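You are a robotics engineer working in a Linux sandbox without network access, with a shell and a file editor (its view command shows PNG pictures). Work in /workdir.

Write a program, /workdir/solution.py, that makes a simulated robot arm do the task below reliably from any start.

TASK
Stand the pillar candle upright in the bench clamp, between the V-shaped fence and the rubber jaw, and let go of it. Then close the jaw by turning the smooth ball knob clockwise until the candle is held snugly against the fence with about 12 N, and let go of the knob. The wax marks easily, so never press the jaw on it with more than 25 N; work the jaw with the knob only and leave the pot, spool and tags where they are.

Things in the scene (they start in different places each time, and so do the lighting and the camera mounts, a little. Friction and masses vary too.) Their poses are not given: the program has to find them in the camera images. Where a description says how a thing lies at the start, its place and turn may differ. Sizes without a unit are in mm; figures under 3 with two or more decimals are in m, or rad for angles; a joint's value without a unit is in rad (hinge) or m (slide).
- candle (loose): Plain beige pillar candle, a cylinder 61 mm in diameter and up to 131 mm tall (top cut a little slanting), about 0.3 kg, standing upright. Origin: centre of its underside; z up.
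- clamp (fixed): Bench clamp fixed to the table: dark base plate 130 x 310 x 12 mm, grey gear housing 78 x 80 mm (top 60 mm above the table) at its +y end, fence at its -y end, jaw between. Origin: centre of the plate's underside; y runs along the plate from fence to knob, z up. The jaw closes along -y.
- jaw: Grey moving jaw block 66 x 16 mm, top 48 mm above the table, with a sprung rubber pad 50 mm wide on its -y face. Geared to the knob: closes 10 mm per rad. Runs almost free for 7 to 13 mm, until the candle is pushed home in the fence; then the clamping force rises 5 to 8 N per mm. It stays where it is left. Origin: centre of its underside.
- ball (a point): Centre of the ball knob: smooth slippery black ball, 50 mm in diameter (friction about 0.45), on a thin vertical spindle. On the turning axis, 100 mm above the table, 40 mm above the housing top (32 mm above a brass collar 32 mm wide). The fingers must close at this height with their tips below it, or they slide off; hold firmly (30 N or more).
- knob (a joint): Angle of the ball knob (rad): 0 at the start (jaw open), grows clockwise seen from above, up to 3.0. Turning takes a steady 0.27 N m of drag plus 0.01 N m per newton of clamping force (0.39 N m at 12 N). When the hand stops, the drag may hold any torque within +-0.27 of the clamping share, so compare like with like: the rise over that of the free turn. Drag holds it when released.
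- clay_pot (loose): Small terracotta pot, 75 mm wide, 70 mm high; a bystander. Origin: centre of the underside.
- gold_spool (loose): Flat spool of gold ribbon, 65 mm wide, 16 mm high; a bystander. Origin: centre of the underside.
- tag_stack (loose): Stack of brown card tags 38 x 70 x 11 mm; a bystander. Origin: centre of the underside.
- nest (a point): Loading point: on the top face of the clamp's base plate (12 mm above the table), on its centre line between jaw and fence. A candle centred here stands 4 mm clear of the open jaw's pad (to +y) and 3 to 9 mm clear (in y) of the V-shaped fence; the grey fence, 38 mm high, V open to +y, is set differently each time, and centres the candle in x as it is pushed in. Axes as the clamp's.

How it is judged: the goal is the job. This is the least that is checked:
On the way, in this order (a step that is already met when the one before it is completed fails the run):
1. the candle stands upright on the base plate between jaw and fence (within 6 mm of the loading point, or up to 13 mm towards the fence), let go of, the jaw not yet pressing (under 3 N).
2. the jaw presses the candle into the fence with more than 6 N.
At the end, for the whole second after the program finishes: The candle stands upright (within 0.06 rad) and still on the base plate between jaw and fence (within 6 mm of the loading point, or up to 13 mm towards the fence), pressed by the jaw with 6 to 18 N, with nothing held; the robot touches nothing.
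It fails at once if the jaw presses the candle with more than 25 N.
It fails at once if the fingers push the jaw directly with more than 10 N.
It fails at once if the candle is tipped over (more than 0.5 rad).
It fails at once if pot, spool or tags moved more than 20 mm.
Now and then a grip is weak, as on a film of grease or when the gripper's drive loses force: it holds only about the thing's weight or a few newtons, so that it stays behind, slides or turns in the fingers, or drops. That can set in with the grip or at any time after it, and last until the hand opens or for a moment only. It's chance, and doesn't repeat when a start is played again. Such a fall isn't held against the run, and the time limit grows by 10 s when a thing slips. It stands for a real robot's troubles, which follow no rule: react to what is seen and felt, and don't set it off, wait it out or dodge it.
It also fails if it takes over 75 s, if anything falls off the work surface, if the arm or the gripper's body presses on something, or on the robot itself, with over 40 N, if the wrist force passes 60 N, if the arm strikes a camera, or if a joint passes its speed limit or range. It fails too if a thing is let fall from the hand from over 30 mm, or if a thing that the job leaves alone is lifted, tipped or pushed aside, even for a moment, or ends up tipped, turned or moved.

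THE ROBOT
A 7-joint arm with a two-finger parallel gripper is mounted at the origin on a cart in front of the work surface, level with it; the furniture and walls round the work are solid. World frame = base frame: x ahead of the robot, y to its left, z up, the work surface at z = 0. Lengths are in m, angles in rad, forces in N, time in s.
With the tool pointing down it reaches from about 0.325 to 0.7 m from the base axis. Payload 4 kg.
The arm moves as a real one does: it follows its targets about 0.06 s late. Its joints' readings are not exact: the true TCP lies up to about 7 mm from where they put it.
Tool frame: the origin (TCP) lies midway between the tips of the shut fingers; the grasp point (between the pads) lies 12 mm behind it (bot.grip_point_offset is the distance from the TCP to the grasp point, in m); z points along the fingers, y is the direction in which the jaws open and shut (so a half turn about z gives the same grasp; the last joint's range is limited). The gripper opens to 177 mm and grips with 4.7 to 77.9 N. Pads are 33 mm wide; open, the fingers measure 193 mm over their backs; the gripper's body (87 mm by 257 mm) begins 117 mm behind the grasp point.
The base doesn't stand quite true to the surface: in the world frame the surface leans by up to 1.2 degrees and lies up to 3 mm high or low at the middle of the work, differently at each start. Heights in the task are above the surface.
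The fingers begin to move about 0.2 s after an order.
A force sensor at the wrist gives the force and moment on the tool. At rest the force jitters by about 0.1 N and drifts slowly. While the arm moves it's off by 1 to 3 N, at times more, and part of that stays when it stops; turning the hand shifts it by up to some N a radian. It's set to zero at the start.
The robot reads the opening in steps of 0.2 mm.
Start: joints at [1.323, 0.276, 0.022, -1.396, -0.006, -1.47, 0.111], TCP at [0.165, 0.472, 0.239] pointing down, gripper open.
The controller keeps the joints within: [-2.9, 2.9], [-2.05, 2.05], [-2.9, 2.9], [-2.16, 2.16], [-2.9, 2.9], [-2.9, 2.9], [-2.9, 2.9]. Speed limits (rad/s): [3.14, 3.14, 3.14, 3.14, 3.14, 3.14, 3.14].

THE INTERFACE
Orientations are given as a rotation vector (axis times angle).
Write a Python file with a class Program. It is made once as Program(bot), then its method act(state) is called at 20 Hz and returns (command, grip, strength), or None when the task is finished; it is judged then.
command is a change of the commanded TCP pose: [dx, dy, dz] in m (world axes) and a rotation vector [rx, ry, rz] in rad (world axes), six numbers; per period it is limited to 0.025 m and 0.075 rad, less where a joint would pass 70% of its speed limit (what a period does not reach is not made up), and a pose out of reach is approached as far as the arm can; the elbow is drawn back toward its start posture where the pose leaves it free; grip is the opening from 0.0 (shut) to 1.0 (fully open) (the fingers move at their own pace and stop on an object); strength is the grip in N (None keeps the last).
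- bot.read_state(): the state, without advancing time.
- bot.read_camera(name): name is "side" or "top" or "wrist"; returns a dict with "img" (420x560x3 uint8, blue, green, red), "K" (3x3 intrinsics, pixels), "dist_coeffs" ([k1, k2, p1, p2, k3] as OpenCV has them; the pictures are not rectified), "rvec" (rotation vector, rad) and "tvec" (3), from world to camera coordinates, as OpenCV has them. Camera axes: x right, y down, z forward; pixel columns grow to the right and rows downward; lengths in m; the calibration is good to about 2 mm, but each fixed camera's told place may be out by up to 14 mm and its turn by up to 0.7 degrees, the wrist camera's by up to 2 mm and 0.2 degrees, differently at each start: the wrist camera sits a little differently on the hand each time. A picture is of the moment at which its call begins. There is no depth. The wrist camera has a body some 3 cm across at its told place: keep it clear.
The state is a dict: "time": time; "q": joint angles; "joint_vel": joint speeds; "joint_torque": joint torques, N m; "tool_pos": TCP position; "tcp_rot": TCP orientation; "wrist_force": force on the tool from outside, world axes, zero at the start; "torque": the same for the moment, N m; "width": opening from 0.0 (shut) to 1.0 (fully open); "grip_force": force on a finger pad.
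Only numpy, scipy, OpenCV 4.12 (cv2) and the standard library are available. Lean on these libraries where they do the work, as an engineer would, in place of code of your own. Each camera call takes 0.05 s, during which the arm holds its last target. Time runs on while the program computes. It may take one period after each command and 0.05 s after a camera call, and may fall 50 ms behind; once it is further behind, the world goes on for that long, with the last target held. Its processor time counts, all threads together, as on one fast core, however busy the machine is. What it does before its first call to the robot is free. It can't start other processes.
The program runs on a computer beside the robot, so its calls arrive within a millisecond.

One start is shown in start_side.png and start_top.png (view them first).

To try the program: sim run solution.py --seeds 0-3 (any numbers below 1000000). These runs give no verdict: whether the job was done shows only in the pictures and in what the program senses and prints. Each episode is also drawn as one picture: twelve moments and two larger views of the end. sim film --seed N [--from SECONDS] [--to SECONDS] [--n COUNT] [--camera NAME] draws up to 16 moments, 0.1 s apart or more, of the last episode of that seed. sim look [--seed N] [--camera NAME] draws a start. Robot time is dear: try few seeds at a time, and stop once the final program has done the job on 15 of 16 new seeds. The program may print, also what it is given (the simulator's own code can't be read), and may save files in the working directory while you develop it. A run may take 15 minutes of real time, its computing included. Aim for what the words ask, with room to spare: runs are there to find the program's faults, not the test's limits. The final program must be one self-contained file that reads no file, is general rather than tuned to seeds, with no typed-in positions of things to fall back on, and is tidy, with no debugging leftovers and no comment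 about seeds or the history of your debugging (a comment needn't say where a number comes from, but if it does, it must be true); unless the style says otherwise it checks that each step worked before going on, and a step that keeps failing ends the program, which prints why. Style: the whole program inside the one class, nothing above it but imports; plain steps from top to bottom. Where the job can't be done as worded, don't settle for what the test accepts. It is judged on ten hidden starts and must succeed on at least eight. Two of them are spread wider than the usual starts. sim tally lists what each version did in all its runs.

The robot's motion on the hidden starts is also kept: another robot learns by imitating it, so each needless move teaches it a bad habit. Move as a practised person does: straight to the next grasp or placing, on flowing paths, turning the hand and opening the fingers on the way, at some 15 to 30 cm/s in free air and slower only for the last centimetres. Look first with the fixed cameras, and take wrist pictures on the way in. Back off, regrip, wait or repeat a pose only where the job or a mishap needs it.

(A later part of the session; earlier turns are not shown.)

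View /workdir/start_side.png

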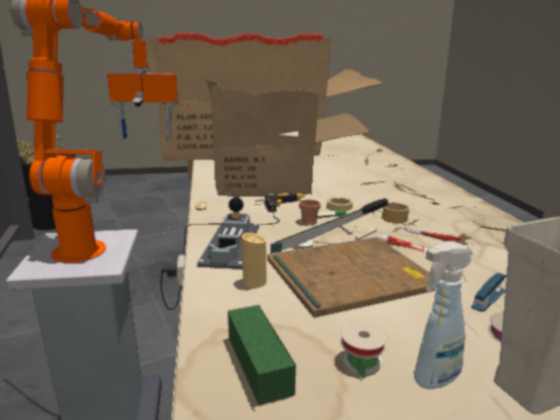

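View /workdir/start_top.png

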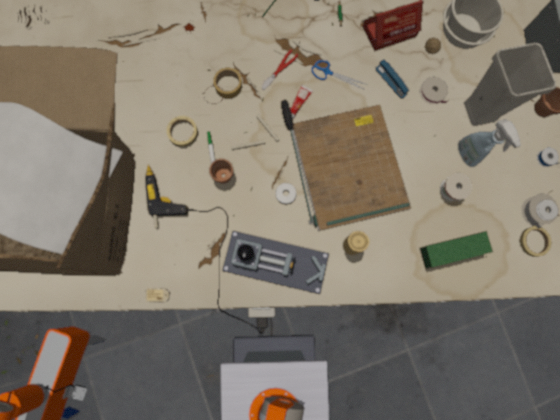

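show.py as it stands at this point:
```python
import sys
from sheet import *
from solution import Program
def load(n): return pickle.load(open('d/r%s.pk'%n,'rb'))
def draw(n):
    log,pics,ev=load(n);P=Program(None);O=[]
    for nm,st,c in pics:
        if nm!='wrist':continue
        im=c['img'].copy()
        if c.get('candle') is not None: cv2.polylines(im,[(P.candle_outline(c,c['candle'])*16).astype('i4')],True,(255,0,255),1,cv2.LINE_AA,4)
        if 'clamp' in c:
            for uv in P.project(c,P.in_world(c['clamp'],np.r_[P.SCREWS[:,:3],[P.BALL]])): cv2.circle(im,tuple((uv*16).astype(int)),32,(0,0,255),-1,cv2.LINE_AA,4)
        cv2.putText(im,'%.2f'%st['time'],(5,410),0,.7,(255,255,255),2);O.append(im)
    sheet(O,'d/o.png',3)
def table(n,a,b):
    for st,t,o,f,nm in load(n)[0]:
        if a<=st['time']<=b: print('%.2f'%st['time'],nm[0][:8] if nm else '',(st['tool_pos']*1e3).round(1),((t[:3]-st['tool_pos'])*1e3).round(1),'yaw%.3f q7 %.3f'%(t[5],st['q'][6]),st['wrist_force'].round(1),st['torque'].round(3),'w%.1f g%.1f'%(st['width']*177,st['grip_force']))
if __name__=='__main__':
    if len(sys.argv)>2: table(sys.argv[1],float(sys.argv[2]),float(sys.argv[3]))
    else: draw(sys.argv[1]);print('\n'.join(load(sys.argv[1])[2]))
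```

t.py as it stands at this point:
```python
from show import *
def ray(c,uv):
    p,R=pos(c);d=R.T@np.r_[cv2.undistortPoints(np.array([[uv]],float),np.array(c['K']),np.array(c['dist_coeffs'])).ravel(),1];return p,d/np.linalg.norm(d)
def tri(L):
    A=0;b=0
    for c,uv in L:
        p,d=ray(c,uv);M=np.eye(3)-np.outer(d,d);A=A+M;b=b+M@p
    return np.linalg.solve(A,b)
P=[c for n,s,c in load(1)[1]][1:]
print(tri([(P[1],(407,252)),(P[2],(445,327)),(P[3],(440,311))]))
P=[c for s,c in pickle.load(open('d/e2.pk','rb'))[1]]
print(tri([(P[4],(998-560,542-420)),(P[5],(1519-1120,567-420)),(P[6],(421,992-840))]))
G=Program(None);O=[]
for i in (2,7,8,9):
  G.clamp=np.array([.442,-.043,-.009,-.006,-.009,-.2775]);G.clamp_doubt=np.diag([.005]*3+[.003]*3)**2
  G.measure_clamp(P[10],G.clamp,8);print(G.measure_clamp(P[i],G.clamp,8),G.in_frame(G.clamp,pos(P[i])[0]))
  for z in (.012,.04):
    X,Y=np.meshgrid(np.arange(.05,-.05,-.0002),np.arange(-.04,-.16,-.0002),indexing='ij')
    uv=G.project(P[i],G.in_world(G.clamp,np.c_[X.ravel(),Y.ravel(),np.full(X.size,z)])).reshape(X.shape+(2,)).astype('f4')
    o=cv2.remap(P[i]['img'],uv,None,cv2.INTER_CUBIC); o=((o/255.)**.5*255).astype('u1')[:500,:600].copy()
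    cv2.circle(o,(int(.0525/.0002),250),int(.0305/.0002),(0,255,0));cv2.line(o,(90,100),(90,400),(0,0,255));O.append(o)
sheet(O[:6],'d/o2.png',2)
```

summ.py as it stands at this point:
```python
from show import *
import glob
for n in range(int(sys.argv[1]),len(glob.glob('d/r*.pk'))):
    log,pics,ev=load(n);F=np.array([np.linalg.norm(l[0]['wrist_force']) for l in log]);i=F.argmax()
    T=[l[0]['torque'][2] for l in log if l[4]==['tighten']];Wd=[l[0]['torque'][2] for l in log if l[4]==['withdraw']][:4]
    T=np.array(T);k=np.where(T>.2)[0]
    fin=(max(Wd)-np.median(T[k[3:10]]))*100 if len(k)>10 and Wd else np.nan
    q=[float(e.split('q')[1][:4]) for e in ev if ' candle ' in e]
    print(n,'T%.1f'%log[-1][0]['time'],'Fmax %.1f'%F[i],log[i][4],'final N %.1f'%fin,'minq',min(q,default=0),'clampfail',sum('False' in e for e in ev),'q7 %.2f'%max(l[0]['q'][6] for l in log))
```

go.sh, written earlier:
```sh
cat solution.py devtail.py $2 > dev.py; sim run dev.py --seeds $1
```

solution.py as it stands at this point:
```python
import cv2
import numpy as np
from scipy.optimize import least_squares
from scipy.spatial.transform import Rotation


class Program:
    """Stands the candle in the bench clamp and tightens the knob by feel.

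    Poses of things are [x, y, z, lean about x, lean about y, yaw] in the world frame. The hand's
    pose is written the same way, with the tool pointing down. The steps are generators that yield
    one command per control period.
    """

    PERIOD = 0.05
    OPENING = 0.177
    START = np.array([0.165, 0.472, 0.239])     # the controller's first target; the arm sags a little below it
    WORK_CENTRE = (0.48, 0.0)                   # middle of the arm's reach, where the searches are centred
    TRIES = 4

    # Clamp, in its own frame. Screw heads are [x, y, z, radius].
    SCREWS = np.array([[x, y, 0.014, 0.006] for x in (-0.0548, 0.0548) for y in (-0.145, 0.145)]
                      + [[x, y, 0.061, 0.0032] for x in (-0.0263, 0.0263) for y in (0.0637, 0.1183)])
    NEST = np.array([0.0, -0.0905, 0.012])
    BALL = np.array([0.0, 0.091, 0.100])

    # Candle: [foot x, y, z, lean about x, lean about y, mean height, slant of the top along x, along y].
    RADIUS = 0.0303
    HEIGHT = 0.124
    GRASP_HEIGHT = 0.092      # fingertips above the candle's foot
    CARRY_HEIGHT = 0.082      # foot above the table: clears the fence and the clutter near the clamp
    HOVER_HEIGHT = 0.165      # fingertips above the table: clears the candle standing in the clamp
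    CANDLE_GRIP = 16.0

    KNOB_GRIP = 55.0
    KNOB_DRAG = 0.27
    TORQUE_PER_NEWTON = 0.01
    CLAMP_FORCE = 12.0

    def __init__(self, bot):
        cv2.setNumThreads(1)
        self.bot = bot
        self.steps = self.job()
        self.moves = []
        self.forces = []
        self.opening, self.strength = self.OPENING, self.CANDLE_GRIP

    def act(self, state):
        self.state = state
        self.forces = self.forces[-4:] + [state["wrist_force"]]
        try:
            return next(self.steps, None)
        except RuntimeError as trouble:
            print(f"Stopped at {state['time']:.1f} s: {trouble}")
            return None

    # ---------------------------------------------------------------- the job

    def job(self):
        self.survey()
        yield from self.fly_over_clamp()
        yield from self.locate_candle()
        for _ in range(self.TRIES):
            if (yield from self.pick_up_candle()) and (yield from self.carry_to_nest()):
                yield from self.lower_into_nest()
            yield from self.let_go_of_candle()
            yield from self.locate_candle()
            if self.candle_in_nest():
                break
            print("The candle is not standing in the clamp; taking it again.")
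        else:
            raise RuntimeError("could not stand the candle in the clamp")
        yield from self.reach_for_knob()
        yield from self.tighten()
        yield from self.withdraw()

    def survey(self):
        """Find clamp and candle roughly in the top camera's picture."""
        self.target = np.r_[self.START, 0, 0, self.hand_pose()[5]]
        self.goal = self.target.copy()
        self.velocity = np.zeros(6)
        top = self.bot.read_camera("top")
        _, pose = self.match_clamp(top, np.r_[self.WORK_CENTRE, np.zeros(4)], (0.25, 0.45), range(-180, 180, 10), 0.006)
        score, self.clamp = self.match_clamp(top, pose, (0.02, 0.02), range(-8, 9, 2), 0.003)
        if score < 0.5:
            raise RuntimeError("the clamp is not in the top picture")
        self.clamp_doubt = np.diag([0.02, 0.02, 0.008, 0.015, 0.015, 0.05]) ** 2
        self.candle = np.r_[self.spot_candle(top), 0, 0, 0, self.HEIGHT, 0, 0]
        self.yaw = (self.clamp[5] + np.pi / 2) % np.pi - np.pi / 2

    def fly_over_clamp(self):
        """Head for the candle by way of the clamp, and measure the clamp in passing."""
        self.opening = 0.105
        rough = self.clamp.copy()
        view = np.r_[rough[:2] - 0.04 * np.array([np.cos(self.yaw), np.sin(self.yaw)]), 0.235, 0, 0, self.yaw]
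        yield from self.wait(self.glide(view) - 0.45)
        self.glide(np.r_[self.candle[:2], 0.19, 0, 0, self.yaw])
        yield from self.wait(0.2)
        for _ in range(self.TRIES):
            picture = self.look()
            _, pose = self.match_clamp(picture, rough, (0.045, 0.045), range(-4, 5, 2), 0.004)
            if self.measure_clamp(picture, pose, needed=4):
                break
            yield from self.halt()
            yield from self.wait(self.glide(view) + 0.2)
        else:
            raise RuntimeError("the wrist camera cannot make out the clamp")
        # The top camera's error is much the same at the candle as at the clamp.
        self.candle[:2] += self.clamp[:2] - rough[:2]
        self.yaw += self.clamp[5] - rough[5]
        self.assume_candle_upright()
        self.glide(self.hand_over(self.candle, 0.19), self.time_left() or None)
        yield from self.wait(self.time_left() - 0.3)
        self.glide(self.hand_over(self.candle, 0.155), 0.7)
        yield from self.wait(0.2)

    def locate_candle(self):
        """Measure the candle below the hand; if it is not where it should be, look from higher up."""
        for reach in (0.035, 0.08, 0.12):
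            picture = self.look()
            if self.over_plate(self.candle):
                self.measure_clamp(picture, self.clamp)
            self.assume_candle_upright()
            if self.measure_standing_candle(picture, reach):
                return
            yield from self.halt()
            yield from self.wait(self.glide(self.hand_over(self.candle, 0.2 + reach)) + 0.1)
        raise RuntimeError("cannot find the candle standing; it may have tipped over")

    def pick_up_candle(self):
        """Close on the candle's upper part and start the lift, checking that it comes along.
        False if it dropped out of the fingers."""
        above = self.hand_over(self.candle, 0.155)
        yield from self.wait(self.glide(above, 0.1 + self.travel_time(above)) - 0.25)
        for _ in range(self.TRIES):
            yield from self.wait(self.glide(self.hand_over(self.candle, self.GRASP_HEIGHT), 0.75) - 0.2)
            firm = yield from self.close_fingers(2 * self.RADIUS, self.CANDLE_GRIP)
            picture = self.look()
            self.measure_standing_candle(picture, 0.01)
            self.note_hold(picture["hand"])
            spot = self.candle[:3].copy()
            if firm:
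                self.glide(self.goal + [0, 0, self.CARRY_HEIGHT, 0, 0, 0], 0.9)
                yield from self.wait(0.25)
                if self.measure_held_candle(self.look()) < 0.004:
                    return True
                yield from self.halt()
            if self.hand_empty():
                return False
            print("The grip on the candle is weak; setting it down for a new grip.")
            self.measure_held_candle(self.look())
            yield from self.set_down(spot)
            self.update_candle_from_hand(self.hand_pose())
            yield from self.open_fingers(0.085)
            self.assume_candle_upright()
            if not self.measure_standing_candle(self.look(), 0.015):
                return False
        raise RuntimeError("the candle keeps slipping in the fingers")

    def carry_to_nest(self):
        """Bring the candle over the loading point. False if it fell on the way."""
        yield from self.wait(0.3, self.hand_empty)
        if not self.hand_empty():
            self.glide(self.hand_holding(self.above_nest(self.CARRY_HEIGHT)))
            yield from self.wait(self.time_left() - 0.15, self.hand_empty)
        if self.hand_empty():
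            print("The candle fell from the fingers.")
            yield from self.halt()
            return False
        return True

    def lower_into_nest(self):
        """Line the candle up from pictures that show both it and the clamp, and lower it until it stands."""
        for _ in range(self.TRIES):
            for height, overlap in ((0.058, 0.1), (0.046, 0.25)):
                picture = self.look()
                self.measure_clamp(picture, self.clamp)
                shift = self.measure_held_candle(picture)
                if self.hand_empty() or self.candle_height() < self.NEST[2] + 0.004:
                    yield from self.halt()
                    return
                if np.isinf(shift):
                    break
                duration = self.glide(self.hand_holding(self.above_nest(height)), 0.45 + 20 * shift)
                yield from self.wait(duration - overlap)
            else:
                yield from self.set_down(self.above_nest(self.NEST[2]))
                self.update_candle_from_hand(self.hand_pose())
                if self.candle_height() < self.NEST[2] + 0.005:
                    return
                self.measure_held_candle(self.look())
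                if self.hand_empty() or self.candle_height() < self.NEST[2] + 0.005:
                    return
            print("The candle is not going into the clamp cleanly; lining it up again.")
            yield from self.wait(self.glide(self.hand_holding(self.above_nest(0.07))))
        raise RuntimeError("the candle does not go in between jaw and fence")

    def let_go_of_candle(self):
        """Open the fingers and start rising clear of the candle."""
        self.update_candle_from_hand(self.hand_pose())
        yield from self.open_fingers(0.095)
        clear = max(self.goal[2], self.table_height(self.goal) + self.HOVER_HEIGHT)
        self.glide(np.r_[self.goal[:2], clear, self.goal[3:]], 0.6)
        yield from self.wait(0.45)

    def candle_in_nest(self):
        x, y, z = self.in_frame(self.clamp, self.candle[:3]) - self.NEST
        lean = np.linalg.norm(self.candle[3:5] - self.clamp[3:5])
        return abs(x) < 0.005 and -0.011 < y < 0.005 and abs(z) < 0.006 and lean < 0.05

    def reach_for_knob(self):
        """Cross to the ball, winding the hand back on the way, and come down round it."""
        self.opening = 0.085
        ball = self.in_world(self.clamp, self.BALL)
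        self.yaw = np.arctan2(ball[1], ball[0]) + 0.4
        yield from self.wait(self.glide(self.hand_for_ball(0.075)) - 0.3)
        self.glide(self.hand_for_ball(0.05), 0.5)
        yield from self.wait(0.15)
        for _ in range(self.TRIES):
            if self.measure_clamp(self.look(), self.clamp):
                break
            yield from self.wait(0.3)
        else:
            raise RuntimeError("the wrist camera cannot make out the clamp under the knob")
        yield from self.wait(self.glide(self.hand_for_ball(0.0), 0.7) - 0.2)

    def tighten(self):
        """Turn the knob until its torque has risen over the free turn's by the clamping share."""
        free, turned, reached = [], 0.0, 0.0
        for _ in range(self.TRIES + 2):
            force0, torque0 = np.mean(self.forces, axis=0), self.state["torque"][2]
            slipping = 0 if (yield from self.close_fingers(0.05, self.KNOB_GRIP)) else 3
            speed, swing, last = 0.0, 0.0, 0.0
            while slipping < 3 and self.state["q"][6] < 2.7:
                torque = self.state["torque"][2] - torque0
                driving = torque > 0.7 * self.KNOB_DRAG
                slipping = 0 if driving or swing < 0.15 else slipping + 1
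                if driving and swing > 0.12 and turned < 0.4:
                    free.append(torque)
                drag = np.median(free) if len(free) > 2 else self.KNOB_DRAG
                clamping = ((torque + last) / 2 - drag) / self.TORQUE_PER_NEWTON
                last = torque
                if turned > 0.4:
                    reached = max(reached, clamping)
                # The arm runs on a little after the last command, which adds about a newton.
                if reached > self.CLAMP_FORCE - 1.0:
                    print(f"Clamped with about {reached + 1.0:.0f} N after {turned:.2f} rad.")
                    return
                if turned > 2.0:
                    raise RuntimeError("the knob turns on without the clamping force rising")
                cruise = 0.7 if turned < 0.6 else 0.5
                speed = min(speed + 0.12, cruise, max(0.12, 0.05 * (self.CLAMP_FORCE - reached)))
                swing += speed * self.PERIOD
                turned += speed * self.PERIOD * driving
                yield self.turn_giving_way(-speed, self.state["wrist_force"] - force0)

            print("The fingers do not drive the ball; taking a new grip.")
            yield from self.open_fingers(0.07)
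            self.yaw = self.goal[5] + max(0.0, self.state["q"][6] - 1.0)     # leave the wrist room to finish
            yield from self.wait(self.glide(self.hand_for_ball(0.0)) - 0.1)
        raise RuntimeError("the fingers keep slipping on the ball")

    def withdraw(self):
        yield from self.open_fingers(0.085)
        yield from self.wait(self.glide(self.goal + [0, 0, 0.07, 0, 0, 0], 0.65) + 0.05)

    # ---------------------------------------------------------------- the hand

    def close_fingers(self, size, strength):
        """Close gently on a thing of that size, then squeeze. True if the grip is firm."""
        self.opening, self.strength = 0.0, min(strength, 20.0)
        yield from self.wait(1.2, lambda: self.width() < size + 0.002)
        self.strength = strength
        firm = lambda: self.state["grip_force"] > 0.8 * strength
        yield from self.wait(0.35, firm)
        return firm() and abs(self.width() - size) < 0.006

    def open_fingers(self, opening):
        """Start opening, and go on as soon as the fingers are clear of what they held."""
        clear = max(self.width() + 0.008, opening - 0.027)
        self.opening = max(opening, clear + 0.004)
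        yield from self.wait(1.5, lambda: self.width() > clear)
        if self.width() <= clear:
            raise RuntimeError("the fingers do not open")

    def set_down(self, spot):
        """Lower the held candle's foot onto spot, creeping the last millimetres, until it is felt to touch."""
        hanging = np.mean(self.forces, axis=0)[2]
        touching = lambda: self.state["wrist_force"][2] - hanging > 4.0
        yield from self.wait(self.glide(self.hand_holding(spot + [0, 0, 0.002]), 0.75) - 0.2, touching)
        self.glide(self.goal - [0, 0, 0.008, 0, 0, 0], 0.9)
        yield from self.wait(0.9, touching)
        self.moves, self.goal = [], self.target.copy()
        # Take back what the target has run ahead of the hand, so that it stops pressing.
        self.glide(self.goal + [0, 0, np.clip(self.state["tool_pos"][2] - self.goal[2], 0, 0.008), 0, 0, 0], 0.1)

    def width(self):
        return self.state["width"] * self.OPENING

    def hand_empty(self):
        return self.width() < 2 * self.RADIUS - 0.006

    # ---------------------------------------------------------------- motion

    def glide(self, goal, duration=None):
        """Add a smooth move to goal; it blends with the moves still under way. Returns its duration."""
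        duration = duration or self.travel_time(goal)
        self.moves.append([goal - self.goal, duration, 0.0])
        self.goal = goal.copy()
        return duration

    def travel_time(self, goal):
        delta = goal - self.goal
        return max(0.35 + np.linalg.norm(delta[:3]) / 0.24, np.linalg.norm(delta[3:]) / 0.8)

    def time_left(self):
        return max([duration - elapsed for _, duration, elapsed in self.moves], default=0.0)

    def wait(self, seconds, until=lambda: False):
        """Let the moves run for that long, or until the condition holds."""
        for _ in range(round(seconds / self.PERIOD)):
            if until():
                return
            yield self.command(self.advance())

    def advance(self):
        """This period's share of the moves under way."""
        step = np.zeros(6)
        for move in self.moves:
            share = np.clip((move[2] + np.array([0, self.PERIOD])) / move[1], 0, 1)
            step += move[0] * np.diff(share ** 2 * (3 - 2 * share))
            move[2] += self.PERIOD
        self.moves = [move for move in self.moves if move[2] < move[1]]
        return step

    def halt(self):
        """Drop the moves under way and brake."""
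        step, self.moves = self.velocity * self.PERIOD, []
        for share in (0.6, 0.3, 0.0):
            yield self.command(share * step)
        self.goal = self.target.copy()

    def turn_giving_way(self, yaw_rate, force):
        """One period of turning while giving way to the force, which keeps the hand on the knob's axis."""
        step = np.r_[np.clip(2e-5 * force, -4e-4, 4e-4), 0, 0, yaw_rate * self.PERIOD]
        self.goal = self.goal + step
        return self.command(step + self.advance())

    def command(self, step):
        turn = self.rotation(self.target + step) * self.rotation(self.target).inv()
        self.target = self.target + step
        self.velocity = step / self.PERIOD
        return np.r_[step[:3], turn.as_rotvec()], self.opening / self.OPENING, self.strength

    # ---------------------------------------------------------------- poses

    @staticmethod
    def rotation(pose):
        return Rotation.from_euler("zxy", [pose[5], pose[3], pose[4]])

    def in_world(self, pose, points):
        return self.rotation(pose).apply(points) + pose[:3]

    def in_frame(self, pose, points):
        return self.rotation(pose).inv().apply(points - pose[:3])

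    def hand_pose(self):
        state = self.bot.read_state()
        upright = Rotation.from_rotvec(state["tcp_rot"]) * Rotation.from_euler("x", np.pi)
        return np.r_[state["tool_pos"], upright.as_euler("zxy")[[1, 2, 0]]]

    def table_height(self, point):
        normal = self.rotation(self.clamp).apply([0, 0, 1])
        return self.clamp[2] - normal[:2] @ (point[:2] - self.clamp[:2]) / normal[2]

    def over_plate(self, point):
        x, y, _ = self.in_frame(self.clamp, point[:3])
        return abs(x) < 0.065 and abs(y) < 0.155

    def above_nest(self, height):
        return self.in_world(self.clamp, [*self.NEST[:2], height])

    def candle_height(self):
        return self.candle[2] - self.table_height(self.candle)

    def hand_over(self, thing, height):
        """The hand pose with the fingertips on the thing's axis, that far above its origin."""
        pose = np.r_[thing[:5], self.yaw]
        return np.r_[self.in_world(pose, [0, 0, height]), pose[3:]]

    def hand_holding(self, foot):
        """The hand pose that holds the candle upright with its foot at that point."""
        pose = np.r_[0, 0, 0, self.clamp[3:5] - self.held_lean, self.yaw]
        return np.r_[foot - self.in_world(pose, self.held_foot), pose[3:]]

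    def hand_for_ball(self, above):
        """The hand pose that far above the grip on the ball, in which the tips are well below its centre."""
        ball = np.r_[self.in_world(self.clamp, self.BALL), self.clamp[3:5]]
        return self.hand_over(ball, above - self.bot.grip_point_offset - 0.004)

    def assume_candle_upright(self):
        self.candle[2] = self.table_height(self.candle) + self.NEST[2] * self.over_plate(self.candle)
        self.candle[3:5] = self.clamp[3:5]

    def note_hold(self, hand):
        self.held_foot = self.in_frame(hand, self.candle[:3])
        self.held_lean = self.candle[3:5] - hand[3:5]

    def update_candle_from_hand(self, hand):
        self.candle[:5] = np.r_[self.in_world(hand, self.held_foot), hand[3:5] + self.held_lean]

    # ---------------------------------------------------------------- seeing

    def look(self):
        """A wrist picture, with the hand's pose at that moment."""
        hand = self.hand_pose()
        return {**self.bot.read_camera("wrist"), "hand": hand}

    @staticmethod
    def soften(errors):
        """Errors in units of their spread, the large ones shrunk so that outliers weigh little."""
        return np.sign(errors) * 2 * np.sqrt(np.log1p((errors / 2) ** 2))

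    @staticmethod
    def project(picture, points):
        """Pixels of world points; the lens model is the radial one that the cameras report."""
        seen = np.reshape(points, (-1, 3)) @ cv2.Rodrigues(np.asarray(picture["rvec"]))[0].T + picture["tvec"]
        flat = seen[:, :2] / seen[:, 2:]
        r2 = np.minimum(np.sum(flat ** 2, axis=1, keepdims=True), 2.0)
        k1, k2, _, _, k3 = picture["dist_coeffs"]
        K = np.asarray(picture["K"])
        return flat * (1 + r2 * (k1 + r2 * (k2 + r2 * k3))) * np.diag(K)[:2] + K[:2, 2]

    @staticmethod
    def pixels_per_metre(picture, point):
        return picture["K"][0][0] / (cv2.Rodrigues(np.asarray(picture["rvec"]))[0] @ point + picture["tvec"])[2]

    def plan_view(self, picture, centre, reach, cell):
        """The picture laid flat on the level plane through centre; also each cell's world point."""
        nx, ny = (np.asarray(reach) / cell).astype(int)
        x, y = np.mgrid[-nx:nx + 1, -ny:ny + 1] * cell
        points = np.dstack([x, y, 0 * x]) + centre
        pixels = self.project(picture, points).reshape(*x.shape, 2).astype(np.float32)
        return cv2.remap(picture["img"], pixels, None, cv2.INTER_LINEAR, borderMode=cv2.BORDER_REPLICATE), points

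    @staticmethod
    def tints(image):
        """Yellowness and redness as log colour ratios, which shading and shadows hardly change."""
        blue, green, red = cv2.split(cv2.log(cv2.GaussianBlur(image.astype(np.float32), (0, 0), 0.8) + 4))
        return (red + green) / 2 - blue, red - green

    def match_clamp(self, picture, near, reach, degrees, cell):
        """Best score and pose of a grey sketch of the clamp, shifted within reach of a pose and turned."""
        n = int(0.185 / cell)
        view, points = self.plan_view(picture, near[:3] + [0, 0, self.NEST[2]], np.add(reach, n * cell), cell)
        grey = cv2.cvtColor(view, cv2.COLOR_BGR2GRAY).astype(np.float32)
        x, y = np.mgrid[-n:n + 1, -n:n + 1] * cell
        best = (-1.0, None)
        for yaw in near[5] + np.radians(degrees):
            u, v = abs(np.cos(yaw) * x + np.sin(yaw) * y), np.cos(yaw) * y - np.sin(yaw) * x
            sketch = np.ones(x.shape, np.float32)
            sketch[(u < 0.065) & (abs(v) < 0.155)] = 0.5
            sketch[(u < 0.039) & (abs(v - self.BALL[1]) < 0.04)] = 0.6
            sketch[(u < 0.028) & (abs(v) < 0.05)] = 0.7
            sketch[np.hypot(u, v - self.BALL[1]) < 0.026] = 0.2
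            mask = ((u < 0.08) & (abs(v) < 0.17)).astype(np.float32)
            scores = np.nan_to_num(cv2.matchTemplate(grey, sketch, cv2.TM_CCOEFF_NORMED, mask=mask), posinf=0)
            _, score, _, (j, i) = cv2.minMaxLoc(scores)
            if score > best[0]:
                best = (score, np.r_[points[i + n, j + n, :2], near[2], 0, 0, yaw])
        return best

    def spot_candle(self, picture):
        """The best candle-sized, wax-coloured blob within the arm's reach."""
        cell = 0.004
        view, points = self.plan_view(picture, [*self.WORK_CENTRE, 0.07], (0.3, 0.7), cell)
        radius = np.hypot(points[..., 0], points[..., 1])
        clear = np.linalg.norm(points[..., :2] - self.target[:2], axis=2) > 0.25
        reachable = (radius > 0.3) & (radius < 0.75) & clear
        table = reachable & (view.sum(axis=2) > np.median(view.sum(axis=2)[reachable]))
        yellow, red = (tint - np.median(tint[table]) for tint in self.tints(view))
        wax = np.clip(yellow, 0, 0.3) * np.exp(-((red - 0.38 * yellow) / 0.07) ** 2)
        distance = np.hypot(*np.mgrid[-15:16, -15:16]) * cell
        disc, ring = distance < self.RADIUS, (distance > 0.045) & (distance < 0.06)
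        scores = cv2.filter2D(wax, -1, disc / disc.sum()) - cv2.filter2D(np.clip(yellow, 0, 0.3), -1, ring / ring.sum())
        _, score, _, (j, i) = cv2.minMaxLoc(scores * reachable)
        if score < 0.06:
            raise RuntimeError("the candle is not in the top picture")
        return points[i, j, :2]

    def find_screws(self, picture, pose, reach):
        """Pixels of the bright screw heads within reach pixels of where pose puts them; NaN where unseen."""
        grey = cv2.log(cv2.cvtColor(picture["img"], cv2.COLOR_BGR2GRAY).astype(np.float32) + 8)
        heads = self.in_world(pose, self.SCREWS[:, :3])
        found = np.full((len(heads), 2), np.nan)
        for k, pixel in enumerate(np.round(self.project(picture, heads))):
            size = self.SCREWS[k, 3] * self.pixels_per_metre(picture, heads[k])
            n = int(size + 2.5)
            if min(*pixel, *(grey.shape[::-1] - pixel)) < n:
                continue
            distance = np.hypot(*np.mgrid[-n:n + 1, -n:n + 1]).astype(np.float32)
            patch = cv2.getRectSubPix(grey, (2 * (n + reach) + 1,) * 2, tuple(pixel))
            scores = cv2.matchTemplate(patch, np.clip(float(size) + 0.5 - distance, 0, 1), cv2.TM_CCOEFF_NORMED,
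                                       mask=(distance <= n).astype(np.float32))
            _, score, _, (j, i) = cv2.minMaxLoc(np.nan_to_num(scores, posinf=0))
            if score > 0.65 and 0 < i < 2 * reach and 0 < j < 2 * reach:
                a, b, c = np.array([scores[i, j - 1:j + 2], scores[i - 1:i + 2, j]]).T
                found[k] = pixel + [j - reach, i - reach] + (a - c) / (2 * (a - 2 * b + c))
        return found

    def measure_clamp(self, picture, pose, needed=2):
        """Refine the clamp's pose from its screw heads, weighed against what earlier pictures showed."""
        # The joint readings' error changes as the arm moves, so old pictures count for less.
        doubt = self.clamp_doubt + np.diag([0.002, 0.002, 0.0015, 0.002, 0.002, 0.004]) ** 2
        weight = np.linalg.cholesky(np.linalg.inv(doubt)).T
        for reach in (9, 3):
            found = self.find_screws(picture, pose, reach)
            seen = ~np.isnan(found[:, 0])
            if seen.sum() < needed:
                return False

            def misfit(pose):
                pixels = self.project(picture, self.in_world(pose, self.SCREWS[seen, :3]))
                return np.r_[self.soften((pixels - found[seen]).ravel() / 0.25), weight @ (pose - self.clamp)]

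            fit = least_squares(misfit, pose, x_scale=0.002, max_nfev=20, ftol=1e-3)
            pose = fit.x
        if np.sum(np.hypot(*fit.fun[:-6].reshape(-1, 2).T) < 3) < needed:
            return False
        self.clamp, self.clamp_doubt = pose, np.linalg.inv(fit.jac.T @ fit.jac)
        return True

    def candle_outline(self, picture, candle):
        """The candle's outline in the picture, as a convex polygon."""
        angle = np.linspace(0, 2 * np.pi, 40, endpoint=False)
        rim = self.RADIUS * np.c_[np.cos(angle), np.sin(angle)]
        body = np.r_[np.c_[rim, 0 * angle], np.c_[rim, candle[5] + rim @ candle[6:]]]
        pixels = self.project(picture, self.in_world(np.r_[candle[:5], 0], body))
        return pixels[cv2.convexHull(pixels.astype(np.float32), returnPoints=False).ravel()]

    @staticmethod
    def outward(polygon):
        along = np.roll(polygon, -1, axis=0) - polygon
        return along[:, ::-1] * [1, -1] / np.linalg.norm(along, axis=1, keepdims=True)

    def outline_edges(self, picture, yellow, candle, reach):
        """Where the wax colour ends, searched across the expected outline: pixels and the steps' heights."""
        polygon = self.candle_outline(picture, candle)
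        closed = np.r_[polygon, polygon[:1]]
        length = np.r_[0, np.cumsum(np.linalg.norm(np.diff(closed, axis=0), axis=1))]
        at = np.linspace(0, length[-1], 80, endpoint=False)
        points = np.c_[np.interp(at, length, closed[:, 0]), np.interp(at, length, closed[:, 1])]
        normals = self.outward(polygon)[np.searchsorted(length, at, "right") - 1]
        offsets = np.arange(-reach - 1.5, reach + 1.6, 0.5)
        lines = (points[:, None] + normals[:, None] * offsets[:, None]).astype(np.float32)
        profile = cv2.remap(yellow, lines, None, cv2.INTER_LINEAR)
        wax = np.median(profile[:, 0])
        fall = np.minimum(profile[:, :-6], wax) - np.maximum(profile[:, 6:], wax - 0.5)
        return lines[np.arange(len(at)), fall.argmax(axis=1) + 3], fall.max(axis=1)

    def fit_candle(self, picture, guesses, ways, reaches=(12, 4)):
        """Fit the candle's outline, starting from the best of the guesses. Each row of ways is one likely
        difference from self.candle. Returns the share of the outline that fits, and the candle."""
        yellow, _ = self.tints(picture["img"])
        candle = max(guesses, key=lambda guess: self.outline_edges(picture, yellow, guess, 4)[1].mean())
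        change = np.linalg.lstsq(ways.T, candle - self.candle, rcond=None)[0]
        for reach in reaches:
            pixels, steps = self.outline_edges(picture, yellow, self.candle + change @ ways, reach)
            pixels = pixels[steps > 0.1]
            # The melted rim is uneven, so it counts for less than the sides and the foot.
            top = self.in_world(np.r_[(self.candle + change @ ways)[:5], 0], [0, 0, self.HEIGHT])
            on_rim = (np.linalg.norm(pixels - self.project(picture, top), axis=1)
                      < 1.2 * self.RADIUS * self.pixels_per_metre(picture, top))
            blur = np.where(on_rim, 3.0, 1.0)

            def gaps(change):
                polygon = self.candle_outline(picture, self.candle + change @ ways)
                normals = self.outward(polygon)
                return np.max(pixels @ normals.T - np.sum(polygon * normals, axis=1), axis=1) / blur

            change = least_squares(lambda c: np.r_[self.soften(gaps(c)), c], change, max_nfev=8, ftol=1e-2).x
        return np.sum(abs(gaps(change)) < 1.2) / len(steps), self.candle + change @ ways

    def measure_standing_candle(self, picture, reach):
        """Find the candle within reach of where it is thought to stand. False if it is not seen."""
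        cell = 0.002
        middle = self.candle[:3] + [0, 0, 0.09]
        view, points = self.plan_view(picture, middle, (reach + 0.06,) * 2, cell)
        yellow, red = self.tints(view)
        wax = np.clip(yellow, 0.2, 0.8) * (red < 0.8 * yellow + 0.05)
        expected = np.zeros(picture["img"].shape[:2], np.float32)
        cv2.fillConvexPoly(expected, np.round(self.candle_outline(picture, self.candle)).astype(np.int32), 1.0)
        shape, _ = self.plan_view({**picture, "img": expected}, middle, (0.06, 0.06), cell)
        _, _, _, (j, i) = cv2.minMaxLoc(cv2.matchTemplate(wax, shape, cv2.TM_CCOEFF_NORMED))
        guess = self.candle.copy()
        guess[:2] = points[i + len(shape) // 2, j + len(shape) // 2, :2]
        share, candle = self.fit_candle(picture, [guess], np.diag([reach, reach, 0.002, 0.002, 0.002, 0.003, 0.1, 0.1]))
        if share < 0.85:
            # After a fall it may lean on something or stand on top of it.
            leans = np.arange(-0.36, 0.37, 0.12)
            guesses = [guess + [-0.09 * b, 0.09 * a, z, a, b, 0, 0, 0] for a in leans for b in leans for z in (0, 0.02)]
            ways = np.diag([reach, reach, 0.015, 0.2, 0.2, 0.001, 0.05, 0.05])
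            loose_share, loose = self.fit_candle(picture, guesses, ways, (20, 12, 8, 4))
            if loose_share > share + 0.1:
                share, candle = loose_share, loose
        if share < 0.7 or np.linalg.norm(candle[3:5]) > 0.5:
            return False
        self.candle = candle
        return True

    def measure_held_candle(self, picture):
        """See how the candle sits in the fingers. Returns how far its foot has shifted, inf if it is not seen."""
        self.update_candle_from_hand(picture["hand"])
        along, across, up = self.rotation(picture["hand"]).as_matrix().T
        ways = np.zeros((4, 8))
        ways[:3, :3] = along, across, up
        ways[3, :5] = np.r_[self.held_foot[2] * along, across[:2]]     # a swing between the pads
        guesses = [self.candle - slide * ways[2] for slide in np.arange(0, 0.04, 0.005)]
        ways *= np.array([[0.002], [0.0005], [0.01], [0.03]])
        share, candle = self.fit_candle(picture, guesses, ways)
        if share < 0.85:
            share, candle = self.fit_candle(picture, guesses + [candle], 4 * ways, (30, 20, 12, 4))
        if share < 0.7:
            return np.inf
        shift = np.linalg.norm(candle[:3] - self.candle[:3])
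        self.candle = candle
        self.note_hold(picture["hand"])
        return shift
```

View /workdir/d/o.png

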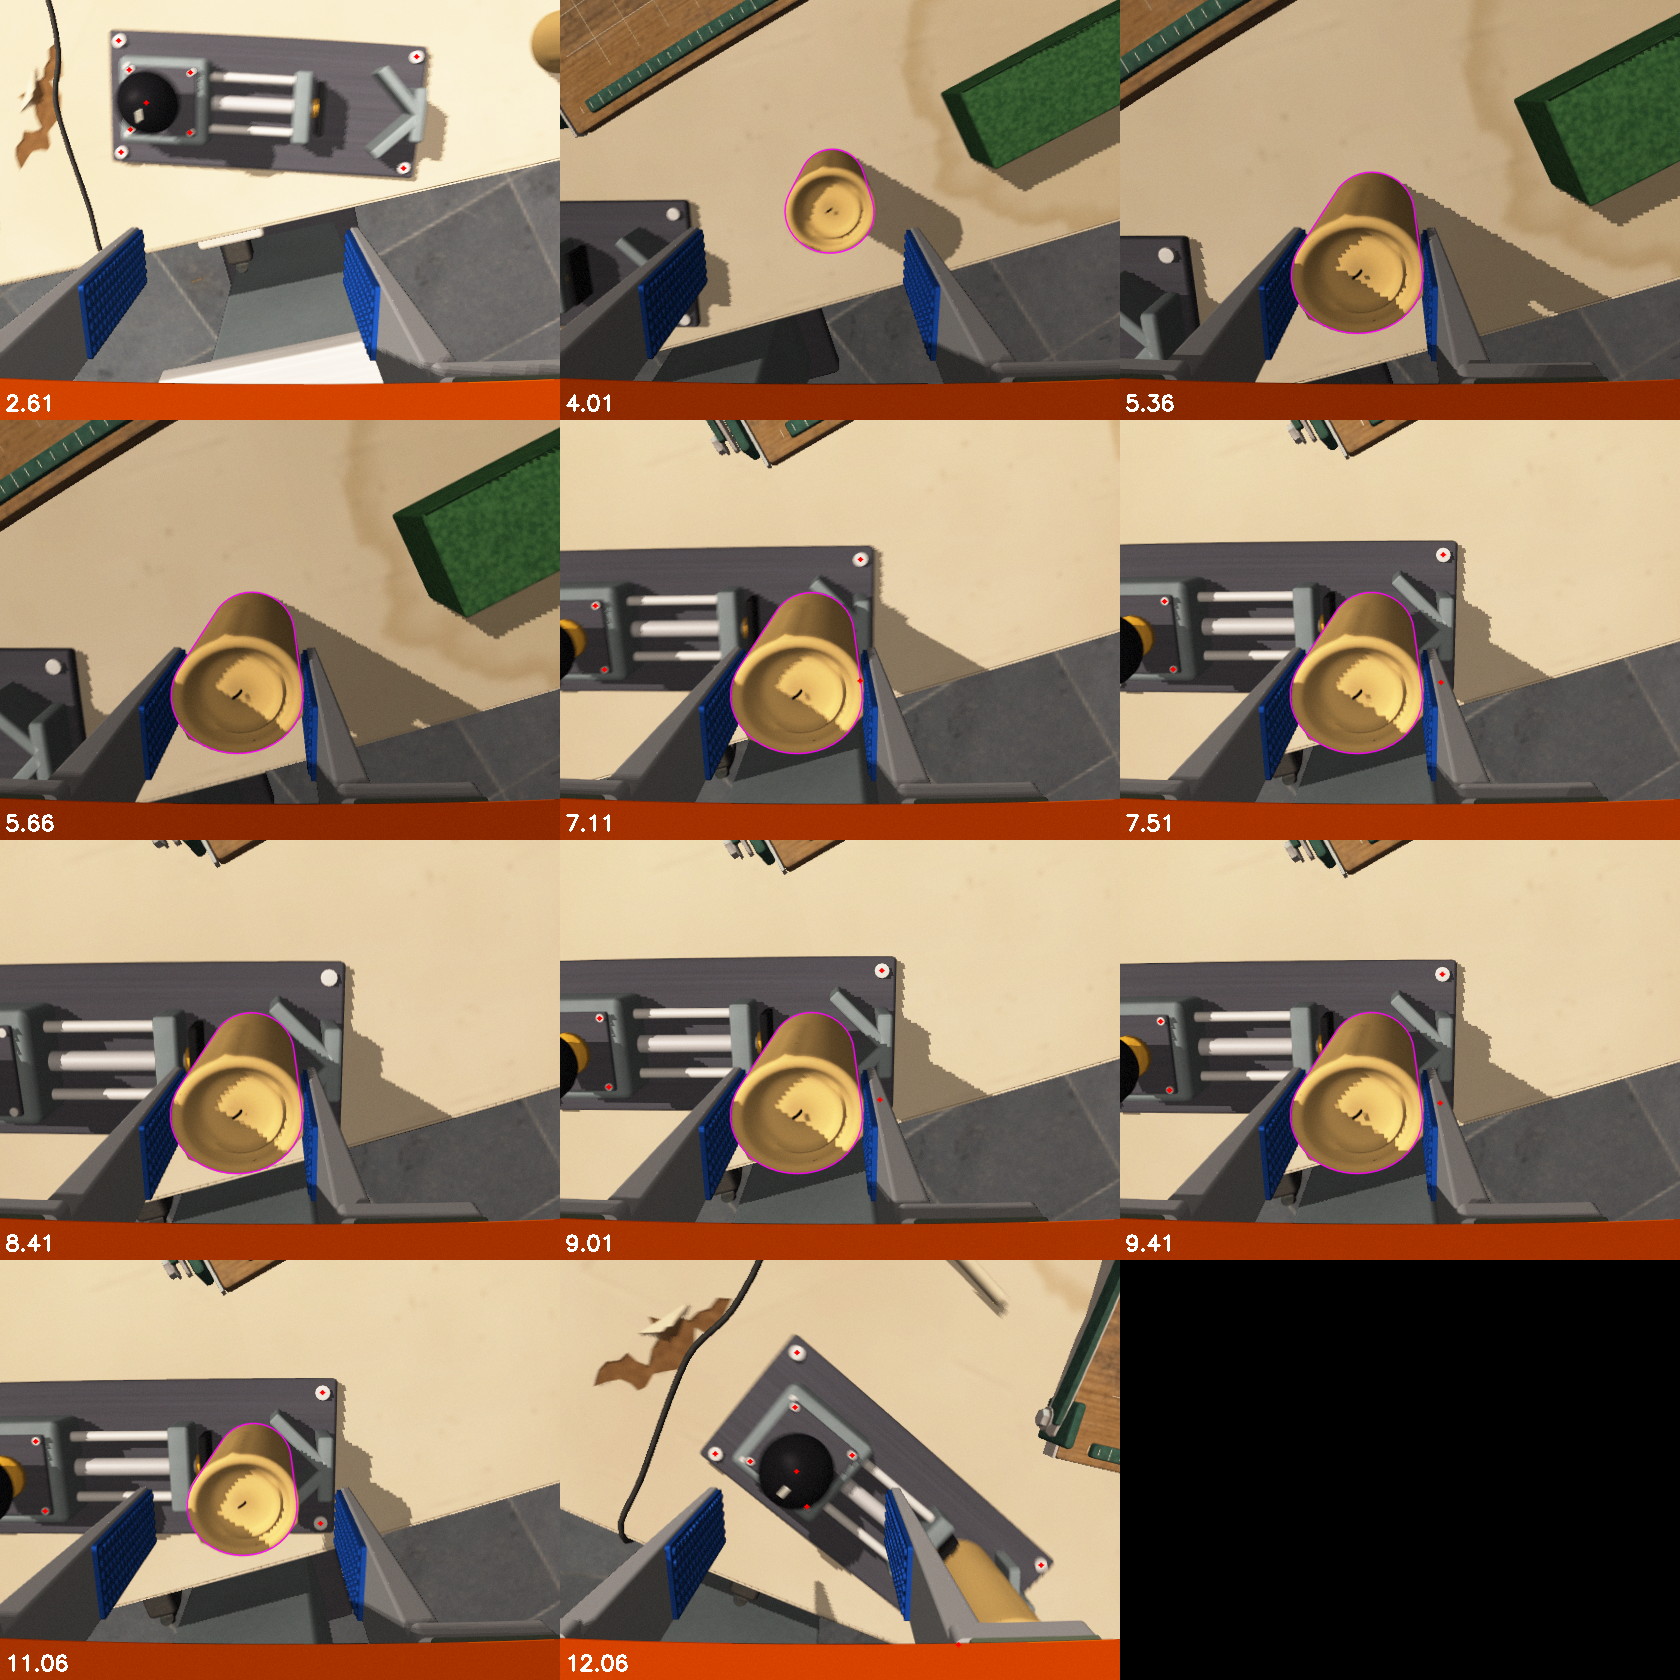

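```bash
cd /workdir; cat > t.py <<'E'
from show import *
G=Program(None);D=[]
for n in list(range(1,5))+list(range(6,18)):
    log,pics,ev=load(n)
    W=[(st,c) for nm,st,c in pics if nm=='wrist']
    l=[l for l in log if l[4]==['let_go_of_candle']][1][0]
    cl=[c['clamp'] for st,c in W if 'clamp' in c and st['time']<l['time']][-1]
    truth=G.in_world(cl,G.NEST)[2]-l['tool_pos'][2]
    D.append((n,W[2],truth))
def run(H,sh,sz,rad,ss=.1):
    G.RADIUS=rad;E=[];HH=[]
    for n,(st,c),truth in D:
        G.candle=c['pre'][0].copy();G.candle[5]=H;G.candle[6:]=0
        q,k=G.fit_candle(c,[c['candle']],np.diag([.01,.01,sz,.002,.002,sh,ss,ss]))
        E.append(k[2]-st['tool_pos'][2]-truth);HH.append(k[5])
    E=np.array(E)*1e3;print(H,sh,sz,rad,'mean %.1f sd %.1f'%(E.mean(),E.std()),E.round(1),np.mean(HH).round(4))
print(np.array([(c['candle'][2]-st['tool_pos'][2]-t)*1e3 for n,(st,c),t in D]).round(1))
for a in [(.1225,.003,.002,.0303),(.1225,.0005,.002,.0303),(.1225,.0005,.005,.0303),(.1225,.003,.01,.0303),(.1225,.0005,.005,.0301),(.1225,.001,.004,.0301),(.121,.001,.004,.0303),(.121,.001,.003,.0302)]:run(*a)
E
python3 t.py
```

```text
[-0.4 -0.3  1.5  1.1  0.5 -0.8  2.   0.8  1.   2.1  0.4  3.6  0.6  0.3  1.2 -0.3]
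0.1225 0.003 0.002 0.0303 mean 1.0 sd 0.8 [-0.2  0.4  1.6  0.8  0.3  0.3  1.5  0.6  0.8  1.7  1.5  2.9  1.8  0.1  1.6  0.2] 0.1228
0.1225 0.0005 0.002 0.0303 mean 1.2 sd 1.0 [-0.1  1.3  1.5  0.5  0.1  1.6  1.5 -0.   0.4  1.1  3.   1.6  3.1  0.1  1.5  2.3] 0.1225
0.1225 0.0005 0.005 0.0303 mean 2.1 sd 1.2 [0.9 2.7 2.9 1.6 0.3 3.1 1.7 0.5 0.8 2.3 4.  1.2 4.2 1.  2.1 3.5] 0.1225
0.1225 0.003 0.01 0.0303 mean 3.3 sd 1.4 [1.9 2.7 6.4 3.7 1.8 1.3 3.1 3.3 3.3 6.4 2.9 2.9 4.  2.5 4.3 2.2] 0.1213
0.1225 0.0005 0.005 0.0301 mean 3.2 sd 1.2 [2.1 3.6 3.9 2.6 1.4 4.1 3.1 1.7 2.3 3.4 5.1 2.1 5.4 2.5 3.5 4.7] 0.1224
0.1225 0.001 0.004 0.0301 mean 3.1 sd 1.0 [2.1 3.4 4.  2.8 1.7 3.5 3.2 1.8 2.2 3.4 4.8 2.7 5.  2.2 3.5 4. ] 0.1224
0.121 0.001 0.004 0.0303 mean 3.0 sd 1.1 [1.8 3.3 4.2 2.5 1.4 3.5 2.8 1.9 2.  3.5 4.4 2.4 5.2 2.  3.2 4.2] 0.121
0.121 0.001 0.003 0.0302 mean 3.2 sd 1.0 [1.9 3.3 3.9 2.6 1.7 3.5 3.3 2.1 2.3 3.2 4.9 3.  5.1 2.1 3.5 4.2] 0.1211
```

```bash
cd /workdir; python3 - <<'E'
s=open('solution.py').read()
def R(a,b,n=1):
    global s
    assert s.count(a)>=1,a
    s=s.replace(a,b)
R('RADIUS = 0.0303','RADIUS = 0.0305');R('HEIGHT = 0.124','HEIGHT = 0.123')
R('[reach, reach, 0.002, 0.002, 0.002, 0.003, 0.1, 0.1]','[reach, reach, 0.003, 0.002, 0.002, 0.002, 0.1, 0.1]')
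R('''        cell = 0.002
        middle''','''        cell = 0.002
        self.candle[5] = self.HEIGHT
        middle''')
R('self.glide(view) - 0.45)','self.glide(view) - 0.3)')
R('''0.19, 0, 0, self.yaw])
        yield from self.wait(0.2)''','''0.19, 0, 0, self.yaw])
        yield from self.wait(0.25)''')
R('spot + [0, 0, 0.002]','spot + [0, 0, 0.003]')
R('self.candle_height() < self.NEST[2] + 0.005','self.candle_is_down()')
R('self.candle_height() < self.NEST[2] + 0.004','self.candle_is_down()')
R('''    def candle_height(self):
        return self.candle[2] - self.table_height(self.candle)
''','''    def candle_is_down(self):
        """Whether the candle's foot is at the plate's level, and not caught on the fence or the pad."""
        return self.candle[2] - self.table_height(self.candle) < self.NEST[2] + 0.01
''')
open('solution.py','w').write(s)
E
cat > fault.py <<'E'

import json
Dev=Program
class Program(Dev):
    # fault chosen by order of start-up
    def __init__(s,bot):
        super().__init__(bot)
        plan=json.load(open('/workdir/plan.json'))
        for k in range(len(plan)):
            try: os.close(os.open('/workdir/d/lock%d'%k,os.O_CREAT|os.O_EXCL));break
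            except FileExistsError: pass
        s.fault=plan[k];print('FAULT',s.fault);s.t0=None;s.done=False
    def tamper(s,st,r):
        if r is None or s.done: return r
        ph,delay,kind,dur=s.fault
        if s.t0 is None and s.phase==ph and (ph!='pick_up_candle' or st['grip_force']>5): s.t0=st['time']
        if s.t0 is None or st['time']<s.t0+delay: return r
        if (r[1]>0 or st['time']>s.t0+delay+dur): s.done=True;return r
        if kind=='open': return r[0],0.066/0.177,r[2]
        if kind=='weak': return r[0],r[1],4.7
        return r
E
f(){ rm -f d/lock*; echo "$2" > plan.json; bash go.sh $1 fault.py | grep -v drawn; }; declare -f f > f.sh
f 20-27 '[["pick_up_candle",0,"open",9],["carry_to_nest",0.2,"open",0.15],["carry_to_nest",0.6,"open",0.15],["carry_to_nest",1.0,"open",0.15],["lower_into_nest",0.0,"open",0.15],["lower_into_nest",0.6,"open",0.1],["tighten",0.3,"weak",9],["tighten",2.0,"weak",9]]'; python3 summ.py 18
```

```text
seed 20: ran (22.67 s, 0.17 s of it while the program computed)
  peaks (forces smoothed over 0.04 s; joint_speed as a share of its limit): {'wrist_N': 5.37, 'joint_speed': 0.25}
  printed:
    FAULT ['carry_to_nest', 0.6, 'open', 0.15]
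    The candle fell from the fingers.
    nest err mm [  -3.1 -266.7  -12.7] False
    The candle is not standing in the clamp; taking it again.
    nest err mm [0.4 0.1 2.2] True
    Clamped with about 12 N after 1.51 rad.
    saved 19
seed 21: ran (19.77 s, 0.17 s of it while the program computed)
  peaks (forces smoothed over 0.04 s; joint_speed as a share of its limit): {'wrist_N': 4.81, 'joint_speed': 0.23}
  printed:
    FAULT ['pick_up_candle', 0, 'open', 9]
    The grip on the candle is weak; setting it down for a new grip.
    nest err mm [ 0.3 -0.2  0.1] True
    Clamped with about 12 N after 1.13 rad.
    saved 18
seed 22: ran (20.57 s, 0.17 s of it while the program computed)
  peaks (forces smoothed over 0.04 s; joint_speed as a share of its limit): {'wrist_N': 4.57, 'joint_speed': 0.24}
  printed:
    FAULT ['carry_to_nest', 0.2, 'open', 0.15]
    The candle fell from the fingers.
    nest err mm [  63.4 -269.3  -12.5] False
    The candle is not standing in the clamp; taking it again.
    nest err mm [-0.3 -0.   0. ] True
    Clamped with about 12 N after 1.00 rad.
    saved 21
seed 23: ran (21.67 s, 0.17 s of it while the program computed)
  peaks (forces smoothed over 0.04 s; joint_speed as a share of its limit): {'wrist_N': 16.46, 'joint_speed': 0.26}
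  printed:
    FAULT ['carry_to_nest', 1.0, 'open', 0.15]
    The candle fell from the fingers.
    nest err mm [  44.7 -144.3   -4.1] False
    The candle is not standing in the clamp; taking it again.
    nest err mm [-0.4  0.3  1.9] True
    Clamped with about 12 N after 1.00 rad.
    saved 20
seed 24: ran (16.12 s, 0.17 s of it while the program computed)
  peaks (forces smoothed over 0.04 s; joint_speed as a share of its limit): {'wrist_N': 5.5, 'joint_speed': 0.26}
  printed:
    FAULT ['lower_into_nest', 0.0, 'open', 0.15]
    The candle is not going into the clamp cleanly; lining it up again.
    nest err mm [ 1.8  0.5 -0.6] True
    Clamped with about 12 N after 1.16 rad.
    saved 22
seed 25: ran (17.32 s, 0.17 s of it while the program computed)
  peaks (forces smoothed over 0.04 s; joint_speed as a share of its limit): {'wrist_N': 28.94, 'joint_speed': 0.22}
  printed:
    FAULT ['lower_into_nest', 0.6, 'open', 0.1]
    nest err mm [ 0.9 -0.9  1.6] True
    Clamped with about 12 N after 1.41 rad.
    saved 24
seed 26: ran (17.82 s, 0.17 s of it while the program computed)
  peaks (forces smoothed over 0.04 s; joint_speed as a share of its limit): {'wrist_N': 6.02, 'joint_speed': 0.27}
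  printed:
    FAULT ['tighten', 0.3, 'weak', 9]
    nest err mm [ 0.4 -0.2  0.8] True
    The fingers do not drive the ball; taking a new grip.
    Clamped with about 12 N after 1.26 rad.
    saved 25
seed 27: ran (16.91 s, 0.16 s of it while the program computed)
  peaks (forces smoothed over 0.04 s; joint_speed as a share of its limit): {'wrist_N': 10.99, 'joint_speed': 0.22}
  printed:
    FAULT ['tighten', 2.0, 'weak', 9]
    nest err mm [0.3 0.1 0.2] True
    The fingers do not drive the ball; taking a new grip.
    Clamped with about 13 N after 1.04 rad.
    saved 23
8 run
18 T18.5 Fmax 6.4 ['carry_to_nest'] final N 13.1 minq 0.97 clampfail 0 q7 0.83
19 T21.4 Fmax 7.7 ['carry_to_nest'] final N 12.3 minq 0.23 clampfail 0 q7 1.21
20 T20.4 Fmax 17.6 ['let_go_of_candle'] final N 12.8 minq 0.06 clampfail 0 q7 0.72
21 T19.3 Fmax 5.4 ['fly_over_clamp'] final N 11.9 minq 0.91 clampfail 0 q7 0.72
22 T14.8 Fmax 9.8 ['fly_over_clamp'] final N 12.3 minq 0.64 clampfail 0 q7 0.84
23 T15.6 Fmax 11.0 ['tighten'] final N 10.3 minq 0.99 clampfail 0 q7 0.83
24 T16.0 Fmax 29.7 ['let_go_of_candle'] final N 11.4 minq 0.97 clampfail 0 q7 1.09
25 T16.5 Fmax 12.9 ['tighten'] final N 12.2 minq 0.96 clampfail 0 q7 0.97
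```

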